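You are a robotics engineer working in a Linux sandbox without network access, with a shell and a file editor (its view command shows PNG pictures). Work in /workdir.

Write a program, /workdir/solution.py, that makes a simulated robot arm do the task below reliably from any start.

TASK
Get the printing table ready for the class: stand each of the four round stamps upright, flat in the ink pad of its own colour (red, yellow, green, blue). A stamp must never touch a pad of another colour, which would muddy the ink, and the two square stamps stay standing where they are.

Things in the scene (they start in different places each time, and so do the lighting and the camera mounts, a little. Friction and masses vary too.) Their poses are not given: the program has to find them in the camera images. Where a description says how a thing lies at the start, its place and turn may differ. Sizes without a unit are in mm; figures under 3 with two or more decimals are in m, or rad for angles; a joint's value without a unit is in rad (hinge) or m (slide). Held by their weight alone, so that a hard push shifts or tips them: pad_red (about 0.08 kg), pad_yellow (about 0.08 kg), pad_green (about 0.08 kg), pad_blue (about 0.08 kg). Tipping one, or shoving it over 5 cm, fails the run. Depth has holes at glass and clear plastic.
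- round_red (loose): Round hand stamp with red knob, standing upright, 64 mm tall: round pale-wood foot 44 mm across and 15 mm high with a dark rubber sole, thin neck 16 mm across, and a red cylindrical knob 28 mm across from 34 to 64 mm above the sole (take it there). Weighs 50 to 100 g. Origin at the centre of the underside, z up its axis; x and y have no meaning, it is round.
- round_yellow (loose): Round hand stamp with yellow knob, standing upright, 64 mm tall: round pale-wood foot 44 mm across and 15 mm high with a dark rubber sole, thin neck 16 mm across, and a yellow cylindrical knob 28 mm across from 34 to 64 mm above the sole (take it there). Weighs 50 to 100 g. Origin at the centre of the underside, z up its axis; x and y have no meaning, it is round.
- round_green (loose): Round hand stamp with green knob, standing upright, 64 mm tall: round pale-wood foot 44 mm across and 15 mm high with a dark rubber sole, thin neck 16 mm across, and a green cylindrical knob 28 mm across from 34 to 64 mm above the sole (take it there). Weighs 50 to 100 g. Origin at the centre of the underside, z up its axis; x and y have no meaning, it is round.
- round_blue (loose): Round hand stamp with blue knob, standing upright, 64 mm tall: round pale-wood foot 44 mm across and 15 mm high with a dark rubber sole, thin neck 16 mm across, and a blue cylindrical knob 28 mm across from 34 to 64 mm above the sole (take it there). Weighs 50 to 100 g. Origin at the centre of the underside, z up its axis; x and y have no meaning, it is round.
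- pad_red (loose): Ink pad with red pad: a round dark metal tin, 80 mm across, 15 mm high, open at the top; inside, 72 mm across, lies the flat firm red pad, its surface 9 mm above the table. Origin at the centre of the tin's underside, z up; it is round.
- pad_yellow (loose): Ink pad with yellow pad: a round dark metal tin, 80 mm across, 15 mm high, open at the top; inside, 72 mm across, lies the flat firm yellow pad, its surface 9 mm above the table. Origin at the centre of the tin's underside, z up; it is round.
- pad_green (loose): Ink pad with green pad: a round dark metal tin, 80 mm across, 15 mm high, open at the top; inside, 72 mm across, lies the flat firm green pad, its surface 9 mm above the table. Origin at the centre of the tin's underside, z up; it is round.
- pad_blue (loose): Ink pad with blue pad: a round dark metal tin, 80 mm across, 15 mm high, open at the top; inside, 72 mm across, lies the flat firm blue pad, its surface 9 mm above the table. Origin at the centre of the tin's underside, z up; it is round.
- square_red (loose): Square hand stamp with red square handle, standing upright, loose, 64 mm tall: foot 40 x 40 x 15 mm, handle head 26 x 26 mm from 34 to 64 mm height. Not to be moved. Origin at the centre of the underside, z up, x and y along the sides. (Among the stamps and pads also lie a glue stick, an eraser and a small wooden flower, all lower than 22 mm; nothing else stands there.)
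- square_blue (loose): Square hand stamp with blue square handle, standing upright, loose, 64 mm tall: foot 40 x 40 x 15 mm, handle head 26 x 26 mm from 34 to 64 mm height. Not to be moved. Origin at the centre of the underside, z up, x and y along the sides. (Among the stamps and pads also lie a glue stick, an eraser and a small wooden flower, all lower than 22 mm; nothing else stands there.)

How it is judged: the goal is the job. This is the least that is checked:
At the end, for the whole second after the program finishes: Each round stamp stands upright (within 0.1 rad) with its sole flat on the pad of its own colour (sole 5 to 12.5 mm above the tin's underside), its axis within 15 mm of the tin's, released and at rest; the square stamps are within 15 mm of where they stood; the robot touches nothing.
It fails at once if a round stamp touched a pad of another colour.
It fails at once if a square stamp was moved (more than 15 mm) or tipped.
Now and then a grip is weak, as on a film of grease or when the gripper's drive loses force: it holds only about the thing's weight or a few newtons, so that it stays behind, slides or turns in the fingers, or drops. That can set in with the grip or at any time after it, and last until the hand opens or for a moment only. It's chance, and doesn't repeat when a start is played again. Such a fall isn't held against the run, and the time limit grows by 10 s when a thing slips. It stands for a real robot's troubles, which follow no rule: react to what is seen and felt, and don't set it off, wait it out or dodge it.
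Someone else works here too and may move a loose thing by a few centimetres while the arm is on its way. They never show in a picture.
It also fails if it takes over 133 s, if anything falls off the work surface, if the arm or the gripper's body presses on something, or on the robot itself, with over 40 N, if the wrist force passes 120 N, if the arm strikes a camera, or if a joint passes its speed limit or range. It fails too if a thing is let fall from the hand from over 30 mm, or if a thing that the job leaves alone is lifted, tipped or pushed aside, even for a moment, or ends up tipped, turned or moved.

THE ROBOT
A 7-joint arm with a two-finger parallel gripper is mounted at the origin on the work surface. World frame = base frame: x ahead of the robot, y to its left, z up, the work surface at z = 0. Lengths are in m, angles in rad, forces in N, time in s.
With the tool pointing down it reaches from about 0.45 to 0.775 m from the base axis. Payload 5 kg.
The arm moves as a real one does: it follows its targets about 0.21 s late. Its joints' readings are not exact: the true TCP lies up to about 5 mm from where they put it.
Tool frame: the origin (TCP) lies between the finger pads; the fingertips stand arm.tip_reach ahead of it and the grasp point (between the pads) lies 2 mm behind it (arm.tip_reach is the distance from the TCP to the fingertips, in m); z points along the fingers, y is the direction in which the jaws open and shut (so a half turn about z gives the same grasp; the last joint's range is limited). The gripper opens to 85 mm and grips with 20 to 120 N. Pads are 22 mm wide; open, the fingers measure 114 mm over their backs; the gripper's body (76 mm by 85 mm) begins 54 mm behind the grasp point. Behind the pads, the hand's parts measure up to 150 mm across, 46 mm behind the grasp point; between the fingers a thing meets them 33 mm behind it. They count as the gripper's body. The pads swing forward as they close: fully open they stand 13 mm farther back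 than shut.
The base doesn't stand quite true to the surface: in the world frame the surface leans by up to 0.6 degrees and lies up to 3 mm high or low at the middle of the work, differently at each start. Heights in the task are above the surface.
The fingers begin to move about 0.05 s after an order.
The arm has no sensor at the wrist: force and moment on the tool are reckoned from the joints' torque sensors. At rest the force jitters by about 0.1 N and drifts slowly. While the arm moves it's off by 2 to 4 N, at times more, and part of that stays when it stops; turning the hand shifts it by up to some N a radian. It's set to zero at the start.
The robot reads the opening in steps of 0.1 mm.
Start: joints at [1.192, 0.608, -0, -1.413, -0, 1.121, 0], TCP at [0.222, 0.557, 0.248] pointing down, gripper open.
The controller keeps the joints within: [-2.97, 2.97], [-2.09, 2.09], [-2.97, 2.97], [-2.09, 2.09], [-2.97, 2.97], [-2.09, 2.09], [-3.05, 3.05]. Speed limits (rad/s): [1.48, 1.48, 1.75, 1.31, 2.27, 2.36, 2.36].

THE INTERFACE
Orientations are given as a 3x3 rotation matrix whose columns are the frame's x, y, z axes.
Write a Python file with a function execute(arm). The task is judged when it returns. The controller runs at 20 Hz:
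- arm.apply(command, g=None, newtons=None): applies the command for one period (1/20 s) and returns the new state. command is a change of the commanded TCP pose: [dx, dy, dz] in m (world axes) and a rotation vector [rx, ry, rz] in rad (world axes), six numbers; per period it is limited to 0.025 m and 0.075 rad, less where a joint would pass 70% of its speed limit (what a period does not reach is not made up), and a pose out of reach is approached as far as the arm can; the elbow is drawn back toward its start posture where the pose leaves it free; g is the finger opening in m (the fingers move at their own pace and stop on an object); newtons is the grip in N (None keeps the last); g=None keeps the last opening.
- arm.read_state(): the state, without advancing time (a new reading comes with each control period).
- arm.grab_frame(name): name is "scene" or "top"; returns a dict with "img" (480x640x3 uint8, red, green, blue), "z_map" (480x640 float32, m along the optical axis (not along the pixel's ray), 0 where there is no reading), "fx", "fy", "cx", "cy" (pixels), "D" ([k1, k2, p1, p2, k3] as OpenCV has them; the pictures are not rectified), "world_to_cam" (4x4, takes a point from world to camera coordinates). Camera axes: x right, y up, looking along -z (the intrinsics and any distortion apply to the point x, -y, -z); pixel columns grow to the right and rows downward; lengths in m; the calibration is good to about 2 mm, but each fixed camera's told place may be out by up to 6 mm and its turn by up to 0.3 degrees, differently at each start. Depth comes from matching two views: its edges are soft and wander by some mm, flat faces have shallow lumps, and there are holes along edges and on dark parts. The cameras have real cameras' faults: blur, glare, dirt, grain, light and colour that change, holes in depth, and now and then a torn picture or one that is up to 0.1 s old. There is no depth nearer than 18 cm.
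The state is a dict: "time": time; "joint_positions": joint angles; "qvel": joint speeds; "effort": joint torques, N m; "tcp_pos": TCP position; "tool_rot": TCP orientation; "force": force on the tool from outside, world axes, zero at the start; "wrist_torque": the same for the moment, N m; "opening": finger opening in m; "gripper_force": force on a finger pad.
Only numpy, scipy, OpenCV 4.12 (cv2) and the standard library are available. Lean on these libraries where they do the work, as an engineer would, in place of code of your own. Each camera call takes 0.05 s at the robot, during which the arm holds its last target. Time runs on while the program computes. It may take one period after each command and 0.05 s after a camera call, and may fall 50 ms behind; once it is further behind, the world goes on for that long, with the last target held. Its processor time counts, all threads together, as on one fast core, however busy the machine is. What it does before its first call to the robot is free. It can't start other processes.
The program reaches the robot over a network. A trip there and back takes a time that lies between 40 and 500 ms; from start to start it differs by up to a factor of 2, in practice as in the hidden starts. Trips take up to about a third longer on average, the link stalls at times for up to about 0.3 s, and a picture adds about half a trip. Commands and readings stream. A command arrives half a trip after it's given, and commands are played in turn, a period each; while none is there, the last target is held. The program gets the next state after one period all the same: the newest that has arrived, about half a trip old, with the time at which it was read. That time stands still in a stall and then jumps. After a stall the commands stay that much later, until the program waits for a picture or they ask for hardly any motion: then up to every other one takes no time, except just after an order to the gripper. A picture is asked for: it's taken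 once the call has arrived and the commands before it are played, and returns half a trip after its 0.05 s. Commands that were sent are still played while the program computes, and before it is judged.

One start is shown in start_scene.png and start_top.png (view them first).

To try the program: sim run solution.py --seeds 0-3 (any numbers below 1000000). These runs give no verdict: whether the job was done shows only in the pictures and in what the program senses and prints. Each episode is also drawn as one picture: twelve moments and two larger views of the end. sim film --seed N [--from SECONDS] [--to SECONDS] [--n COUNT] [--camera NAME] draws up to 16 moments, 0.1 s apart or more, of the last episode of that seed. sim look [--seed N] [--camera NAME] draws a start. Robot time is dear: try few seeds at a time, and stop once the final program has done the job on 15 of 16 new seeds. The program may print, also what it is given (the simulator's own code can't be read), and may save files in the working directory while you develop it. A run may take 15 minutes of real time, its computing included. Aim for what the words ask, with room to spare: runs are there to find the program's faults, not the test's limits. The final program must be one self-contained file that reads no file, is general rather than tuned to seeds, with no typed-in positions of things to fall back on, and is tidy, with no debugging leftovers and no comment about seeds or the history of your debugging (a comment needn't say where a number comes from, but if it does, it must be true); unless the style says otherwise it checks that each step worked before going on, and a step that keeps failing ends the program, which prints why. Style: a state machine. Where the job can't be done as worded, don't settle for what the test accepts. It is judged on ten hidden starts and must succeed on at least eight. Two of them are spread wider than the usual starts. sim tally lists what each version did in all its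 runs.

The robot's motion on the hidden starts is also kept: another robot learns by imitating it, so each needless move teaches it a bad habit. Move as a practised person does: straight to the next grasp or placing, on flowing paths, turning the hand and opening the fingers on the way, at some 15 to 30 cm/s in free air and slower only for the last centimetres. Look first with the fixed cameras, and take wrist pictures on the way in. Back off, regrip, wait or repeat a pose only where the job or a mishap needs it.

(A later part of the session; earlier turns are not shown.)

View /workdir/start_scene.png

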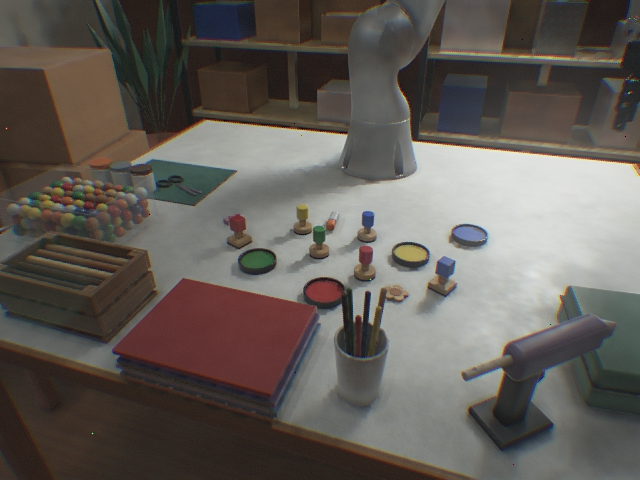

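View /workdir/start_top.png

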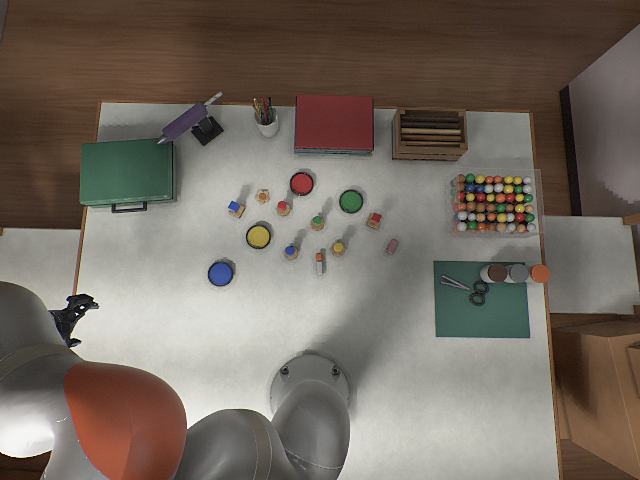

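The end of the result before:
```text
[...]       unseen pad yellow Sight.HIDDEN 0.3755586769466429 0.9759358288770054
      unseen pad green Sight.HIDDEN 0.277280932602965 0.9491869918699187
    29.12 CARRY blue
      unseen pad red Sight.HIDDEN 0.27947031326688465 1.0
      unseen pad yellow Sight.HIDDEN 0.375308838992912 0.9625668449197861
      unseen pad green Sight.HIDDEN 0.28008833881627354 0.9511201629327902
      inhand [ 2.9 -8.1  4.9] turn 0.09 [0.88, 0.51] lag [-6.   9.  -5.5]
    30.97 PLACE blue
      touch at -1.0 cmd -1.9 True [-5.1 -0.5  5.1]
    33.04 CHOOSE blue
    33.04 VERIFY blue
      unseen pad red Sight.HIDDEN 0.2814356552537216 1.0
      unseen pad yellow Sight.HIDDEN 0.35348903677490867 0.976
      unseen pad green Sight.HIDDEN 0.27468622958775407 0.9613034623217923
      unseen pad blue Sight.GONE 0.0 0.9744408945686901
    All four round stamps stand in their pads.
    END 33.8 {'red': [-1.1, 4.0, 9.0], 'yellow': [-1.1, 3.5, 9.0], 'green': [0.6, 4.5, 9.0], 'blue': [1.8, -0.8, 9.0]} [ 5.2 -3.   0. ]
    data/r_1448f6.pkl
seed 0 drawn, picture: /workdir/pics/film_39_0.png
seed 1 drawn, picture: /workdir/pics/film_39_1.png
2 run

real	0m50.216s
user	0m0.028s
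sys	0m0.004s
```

View /workdir/pics/film_39_1.png

```bash
cd /workdir; cat > tr.py <<'E'
import pickle,sys,numpy as np
np.set_printoptions(precision=1,suppress=True,linewidth=200)
T,F=pickle.load(open(sys.argv[1],'rb')); a,b=map(float,sys.argv[2:4])
for p,s in T[::int(sys.argv[4]) if len(sys.argv)>4 else 1]:
    if a<s['time']<b: print('%.2f'%s['time'],p*1e3,s['tcp_pos']*1e3,s['force'],'%.1f %.1f'%(s['opening']*1e3,s['gripper_force']))
E
python3 tr.py data/r_1448f6.pkl 10.2 15 2; echo; python3 tr.py data/r_283e94.pkl 23 28.3
```

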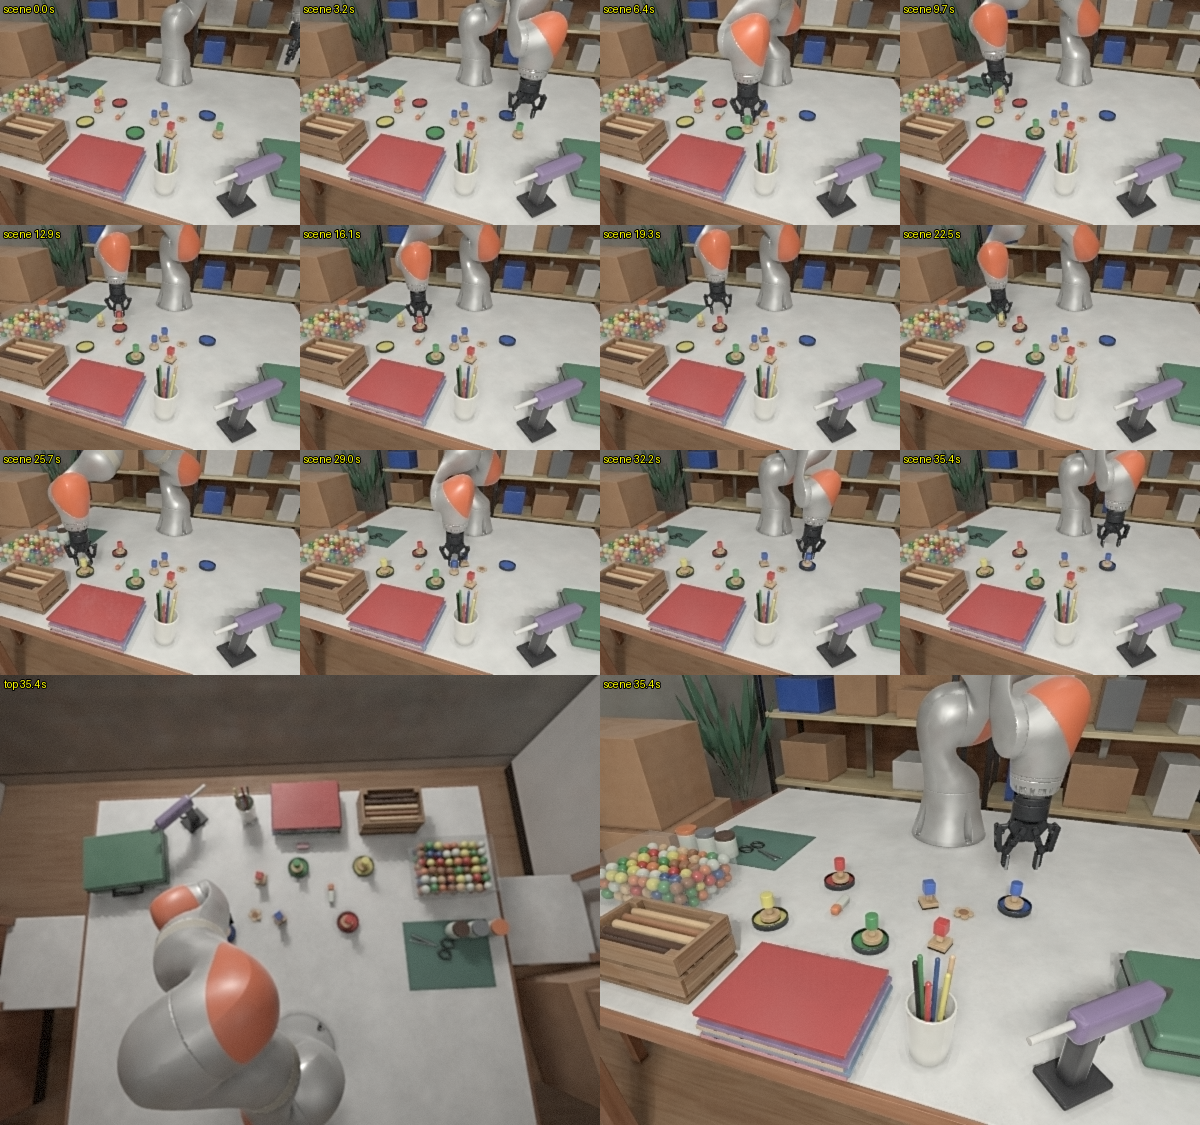

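```text
10.28 [ 519.  -255.7   52.1] [ 519.2 -255.7   84.2] [-3.3 -0.7  0.4] 60.0 0.0
10.38 [ 519.  -255.7   49.3] [ 519.1 -255.7   73.8] [-3.4 -0.2  0.4] 60.0 0.0
10.49 [ 519.  -255.7   48.3] [ 519.1 -255.7   63.8] [-2.4  0.9  1. ] 60.0 0.0
10.57 [ 519.  -255.7   48.3] [ 519.  -255.7   57.9] [-2.9  0.6 -0.6] 60.0 0.0
10.69 [ 519.  -255.7   48.3] [ 519.  -255.7   52.5] [-3.  -0.  -0.8] 60.0 0.0
10.77 [ 519.  -255.7   48.3] [ 519.  -255.7   50.7] [-2.8 -0.4 -0.4] 60.0 0.0
10.89 [ 519.  -255.7   48.3] [ 519.  -255.7   49.2] [-1.9 -0.1 -0.1] 55.4 0.0
10.99 [ 519.  -255.7   48.3] [ 519.  -255.7   48.7] [-1.6 -0.6  0.1] 40.5 0.0
11.47 [ 518.9 -255.7   52.6] [ 519.  -255.7   48.4] [-1.9  0.   1.4] 27.5 20.2
11.55 [ 518.5 -255.3   65.7] [ 519.  -255.7   48.4] [-1.9 -0.1  1.3] 27.5 20.2
11.67 [ 515.6 -253.2   86.1] [ 518.9 -255.6   49.5] [-2.3 -0.7 -2.4] 27.5 20.1
11.76 [ 509.2 -248.6   98.7] [ 518.7 -255.5   54.5] [-2.4  0.1 -3.8] 27.5 20.1
11.84 [ 499.5 -241.7  100.8] [ 518.1 -255.1   63.1] [-3.3 -2.3 -2.1] 27.5 20.1
11.97 [ 483.8 -230.5  101. ] [ 515.  -252.8   80.2] [-1.9 -1.3 -0.3] 27.5 20.1
12.05 [ 463.7 -216.   101.2] [ 510.7 -249.6   89.2] [-2.2 -1.8  0.5] 27.5 20.1
12.17 [ 445.  -202.6  101.4] [ 500.1 -242.    96.2] [-1.5 -1.  -1.3] 27.5 20.1
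12.27 [ 432.7 -193.8   98.9] [ 487.4 -232.8   98.9] [-2.8 -0.6 -0.3] 27.5 20.1
12.37 [ 427.8 -190.3   90.1] [ 472.3 -221.9  100.2] [-3.7 -0.7 -1. ] 27.5 20.1
12.83 [ 427.5 -190.1   83.1] [ 429.6 -191.5   88.6] [-3.9  0.2 -0.9] 27.5 20.1
12.92 [ 427.3 -190.    73.9] [ 428.6 -190.8   87.6] [-3.6  0.2 -0.8] 27.5 20.1
13.03 [ 427.3 -190.    66.9] [ 428.  -190.4   86.5] [-3.5 -0.3  0.4] 27.5 20.1
13.12 [ 427.3 -190.    62.2] [ 427.7 -190.2   83.2] [-3.6 -0.3 -0.1] 27.5 20.1
13.20 [ 427.3 -190.    60.2] [ 427.6 -190.1   78.9] [-4.6 -0.3 -0.1] 27.5 20.1
13.33 [ 427.3 -190.    59.5] [ 427.4 -190.1   70.8] [-2.8  0.3 -0.7] 27.5 20.1
13.43 [ 427.3 -190.    59.2] [ 427.3 -190.    65.9] [-2.9  0.1 -0.1] 27.5 20.1
13.53 [ 427.3 -190.    59. ] [ 427.3 -190.    62.9] [-2.5  0.5 -0.1] 27.5 20.1
13.63 [ 427.3 -190.    58.7] [ 427.3 -190.    60.9] [-2.8  0.1 -0.6] 27.5 20.1
13.72 [ 427.3 -190.    58.5] [ 427.3 -190.    60. ] [-2.9  0.5 -0.6] 27.5 20.1
13.82 [ 427.3 -190.    58.2] [ 427.3 -190.    59.4] [-2.5  0.7 -1.1] 27.5 20.1
13.93 [ 427.3 -190.    58. ] [ 427.3 -190.    59. ] [-2.9  0.8 -1.3] 27.5 20.1
14.03 [ 427.3 -190.    57.7] [ 427.3 -190.    58.6] [-2.9  0.8 -1.1] 27.5 20.1
14.13 [ 427.3 -190.    57.5] [ 427.3 -190.    58.3] [-2.9  0.8 -1. ] 27.5 20.1
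14.23 [ 427.3 -190.    57.2] [ 427.3 -190.    58.1] [-2.7  0.9 -1. ] 27.5 20.1
14.32 [ 427.3 -190.    57. ] [ 427.3 -190.    57.9] [-2.9  0.9 -1. ] 27.5 20.1
14.43 [ 427.3 -190.    56.7] [ 427.3 -190.    57.6] [-3.1  0.8 -1.2] 27.5 20.1
14.53 [ 427.3 -190.    56.5] [ 427.3 -190.    57.4] [-3.4  1.3  1.5] 27.5 20.3
14.60 [ 427.3 -190.    56.2] [ 427.3 -190.    57.2] [-3.3  1.5  1.6] 27.5 20.3
14.72 [ 427.3 -190.    56. ] [ 427.3 -190.    56.9] [-3.2  1.5  1.7] 27.5 20.5
14.83 [ 427.3 -190.    55.7] [ 427.3 -190.    56.6] [-3.2  1.5  1.7] 27.5 20.6
14.93 [ 427.3 -190.    55.5] [ 427.3 -190.    56.4] [-3.6  1.8  1.8] 27.5 20.7

23.23 [681.2 224.9 100.2] [680.5 223.5 105.5] [ 3.5 -3.  -0.4] 60.0 0.0
23.27 [681.2 225.   94.7] [680.7 224.  105. ] [ 3.5 -3.1 -0.7] 60.0 0.0
23.34 [681.1 225.   87.3] [680.9 224.4 104.5] [ 3.8 -3.1 -0.5] 60.0 0.0
23.39 [681.1 225.   80.3] [681.1 224.6 104. ] [ 3.6 -3.2  0.1] 60.0 0.0
23.44 [681.1 225.   74.1] [681.2 224.7 102.8] [ 3.8 -2.9  0.5] 60.0 0.0
23.48 [681.1 225.   68.7] [681.2 224.8 101. ] [ 4.  -2.4  1.1] 60.0 0.0
23.53 [681.1 225.   64.1] [681.3 224.9  97.8] [ 4.3 -2.8  0.8] 60.0 0.0
23.59 [681.1 225.   60.4] [681.3 224.9  92.8] [ 5.2 -4.3 -0. ] 60.0 0.0
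23.62 [681.1 225.   57.6] [681.3 225.   89.5] [ 3.9 -4.2 -1. ] 60.0 0.0
23.68 [681.1 225.   55.6] [681.3 225.   84.3] [ 3.2 -4.   0. ] 60.0 0.0
23.73 [681.1 225.   54.7] [681.2 225.   78.3] [ 4.1 -4.3 -0.7] 60.0 0.0
23.79 [681.1 225.   53.8] [681.2 225.   72.7] [ 4.4 -3.2 -0.8] 60.0 0.0
23.81 [681.1 225.   53.8] [681.2 225.   71.2] [ 4.5 -3.2 -1. ] 60.0 0.0
23.88 [681.1 225.   53.8] [681.1 225.   65.2] [ 4.3 -3.3 -1.6] 60.0 0.0
23.93 [681.1 225.   53.8] [681.1 225.   62.1] [ 4.6 -2.3 -1.8] 60.0 0.0
23.98 [681.1 225.   53.8] [681.1 225.   59.7] [ 4.2 -2.6 -2.2] 60.0 0.0
24.04 [681.1 225.   53.8] [681.1 225.   57.6] [ 4.9 -2.9 -2.3] 60.0 0.0
24.06 [681.1 225.   53.8] [681.1 225.   57.2] [ 4.7 -3.1 -2.7] 60.0 0.0
24.06 [681.1 225.   53.8] [681.1 225.   57.2] [ 4.7 -3.1 -2.7] 60.0 0.0
24.06 [681.1 225.   53.8] [681.1 225.   57.2] [ 4.7 -3.1 -2.7] 60.0 0.0
24.06 [681.1 225.   53.8] [681.1 225.   57.2] [ 4.7 -3.1 -2.7] 60.0 0.0
24.06 [681.1 225.   53.8] [681.1 225.   57.2] [ 4.7 -3.1 -2.7] 60.0 0.0
24.33 [681.1 225.   53.8] [681.1 225.   54.2] [ 5.4 -3.7 -1.4] 39.3 0.0
24.40 [681.1 225.   53.8] [681.1 225.   54. ] [ 4.7 -2.4 -0.4] 29.2 0.3
25.00 [681.1 224.9  58.1] [681.2 225.   54. ] [ 3.8 -4.5  5.2] 27.5 20.3
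25.05 [681.1 224.6  63.5] [681.2 225.   54.1] [ 3.8 -4.5  5.2] 27.5 20.3
25.12 [681.2 223.7  71.4] [681.2 225.   54.1] [ 3.9 -4.5  4.8] 27.5 20.3
25.18 [681.3 221.2  81.4] [681.1 225.   54.2] [ 5.  -3.7 -2.8] 27.5 19.8
25.22 [681.5 216.8  91.1] [681.  224.9  54.9] [ 4.6 -3.5 -3.1] 27.5 19.8
25.27 [681.7 210.8  98. ] [681.  224.8  56.8] [ 4.7 -4.  -3.5] 27.5 19.8
25.32 [682.1 203.3 102.8] [681.  224.5  60.1] [ 4.2 -2.3 -2.9] 27.5 19.8
25.35 [682.5 193.7 105.4] [681.  224.2  63. ] [ 4.3 -2.  -3.7] 27.5 19.8
25.43 [683.1 181.8 105.7] [681.1 222.2  71.8] [ 5.2 -2.  -2.1] 27.5 19.8
25.47 [683.7 168.  105.7] [681.3 220.1  77.4] [ 4.3 -1.9 -1.4] 27.5 19.8
25.50 [684.4 154.  105.6] [681.5 217.8  81.8] [ 3.8 -1.6 -0.1] 27.5 19.8
25.57 [685.  140.1 105.5] [682.  211.3  89.9] [ 4.2 -2.2 -0.5] 27.5 19.8
25.62 [685.7 126.1 105.4] [682.4 204.6  94.6] [ 4.7 -1.3  0.1] 27.5 19.8
25.64 [686.3 112.1 105.3] [682.6 200.6  96.5] [ 4.3 -1.1 -0.1] 27.5 19.8
25.72 [687.   98.1 105.2] [683.5 186.1 100.5] [ 3.3 -1.5  1.2] 27.5 19.8
25.76 [687.6  84.1 105.1] [684.  176.8 101.9] [ 4.3 -1.9  0.5] 27.5 19.8
25.78 [688.3  70.2 105. ] [684.3 170.9 102.6] [ 3.9 -2.   0.4] 27.5 19.8
25.78 [688.9  56.2 104.9] [684.3 170.9 102.6] [ 3.9 -2.   0.4] 27.5 19.8
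25.78 [689.5  42.2 104.8] [684.3 170.9 102.6] [ 3.9 -2.   0.4] 27.5 19.8
25.78 [690.2  28.7 104.5] [684.3 170.9 102.6] [ 3.9 -2.   0.4] 27.5 19.8
26.01 [690.7  17.2 103.3] [687.1 114.  104.8] [ 4.3 -4.6  0.5] 27.5 19.8
26.07 [691.1   8.2 100.9] [687.5 102.3 104.9] [ 4.9 -3.5 -0.9] 27.5 19.8
26.12 [691.4   2.2  97.4] [687.6  95.2 104.9] [ 4.7 -2.2 -1.2] 27.5 19.8
26.16 [691.5  -0.9  93.1] [687.8  89.9 104.9] [ 4.5 -2.9 -2.2] 27.5 19.8
26.22 [691.6  -1.5  89.5] [688.4  79.2 105. ] [ 3.5 -2.2 -2.7] 27.5 19.8
26.90 [691.6  -1.5  86. ] [691.5  -0.6  90. ] [ 3.9 -4.4 -2. ] 27.5 19.8
26.92 [691.6  -1.4  81.2] [691.5  -0.7  89.9] [ 4.1 -4.2 -2. ] 27.4 19.9
26.92 [691.6  -1.4  76.8] [691.5  -0.7  89.9] [ 4.1 -4.2 -2. ] 27.4 19.9
26.92 [691.6  -1.4  73. ] [691.5  -0.7  89.9] [ 4.1 -4.2 -2. ] 27.4 19.9
26.92 [691.6  -1.4  69.8] [691.5  -0.7  89.9] [ 4.1 -4.2 -2. ] 27.4 19.9
27.14 [691.6  -1.4  67.2] [691.5  -1.4  88. ] [ 4.4 -3.8 -2.3] 27.3 23.1
27.21 [691.6  -1.4  65.1] [691.5  -1.4  87.3] [ 4.3 -3.4 -2.1] 27.3 23.1
27.25 [691.6  -1.4  63.7] [691.5  -1.4  86.8] [ 4.7 -3.2 -1.6] 27.3 23.1
27.30 [691.6  -1.4  63.1] [691.6  -1.4  85.8] [ 5.  -3.5 -1.9] 27.3 23.1
27.35 [691.6  -1.4  62.5] [691.7  -1.4  83.9] [ 4.8 -3.4 -1.8] 27.3 23.1
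27.37 [691.6  -1.4  62.4] [691.7  -1.4  83.1] [ 4.8 -4.  -1.7] 27.3 23.1
27.43 [691.6  -1.4  62.2] [691.6  -1.4  79.5] [ 5.2 -3.  -0.7] 27.3 23.1
27.49 [691.6  -1.4  62.1] [691.6  -1.4  76.1] [ 4.7 -2.7 -1. ] 27.3 23.1
27.56 [691.6  -1.4  62. ] [691.6  -1.4  72.4] [ 4.1 -2.6 -0.9] 27.3 23.1
27.59 [691.6  -1.4  61.9] [691.6  -1.4  70.8] [ 3.9 -2.2 -0.9] 27.3 23.1
27.65 [691.6  -1.4  61.7] [691.6  -1.4  68.3] [ 3.6 -2.4 -1.9] 27.3 23.1
27.68 [691.6  -1.4  61.6] [691.5  -1.4  67.4] [ 3.8 -2.5 -1.9] 27.3 23.1
27.72 [691.6  -1.4  61.5] [691.5  -1.4  66.1] [ 4.  -2.6 -1.9] 27.3 23.1
27.79 [691.6  -1.4  61.4] [691.6  -1.4  64.4] [ 5.9 -3.1 11.5] 27.3 24.6
27.84 [691.6  -1.4  64.4] [691.9  -1.4  64.2] [-1.5 -3.6 26.7] 27.3 26.0
27.91 [691.6  -1.4  64.4] [692.   -1.4  64. ] [-6.7 -3.3 40.5] 27.3 27.1
27.94 [691.6  -1.4  64.4] [692.   -1.4  64. ] [-8.8 -3.3 45.7] 27.3 27.6
28.01 [691.6  -1.4  64.4] [692.3  -1.4  63.9] [ 6.3 -2.9  0.8] 28.7 0.0
28.06 [691.6  -1.4  64.4] [691.8  -1.4  63. ] [ 3.3 -2.9 -1.4] 35.6 0.0
28.10 [691.6  -1.4  67.7] [691.6  -1.4  63. ] [ 3.6 -2.9 -0.4] 41.9 0.0
28.16 [691.6  -1.4  73. ] [691.6  -1.4  63.3] [ 3.7 -2.7 -0.4] 50.5 0.0
28.19 [691.6  -1.4  80.2] [691.6  -1.4  63.6] [ 3.6 -2.9 -0.6] 55.4 0.0
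28.23 [691.6  -1.4  89.4] [691.6  -1.4  63.8] [ 3.6 -2.9 -0.9] 59.6 0.0
```

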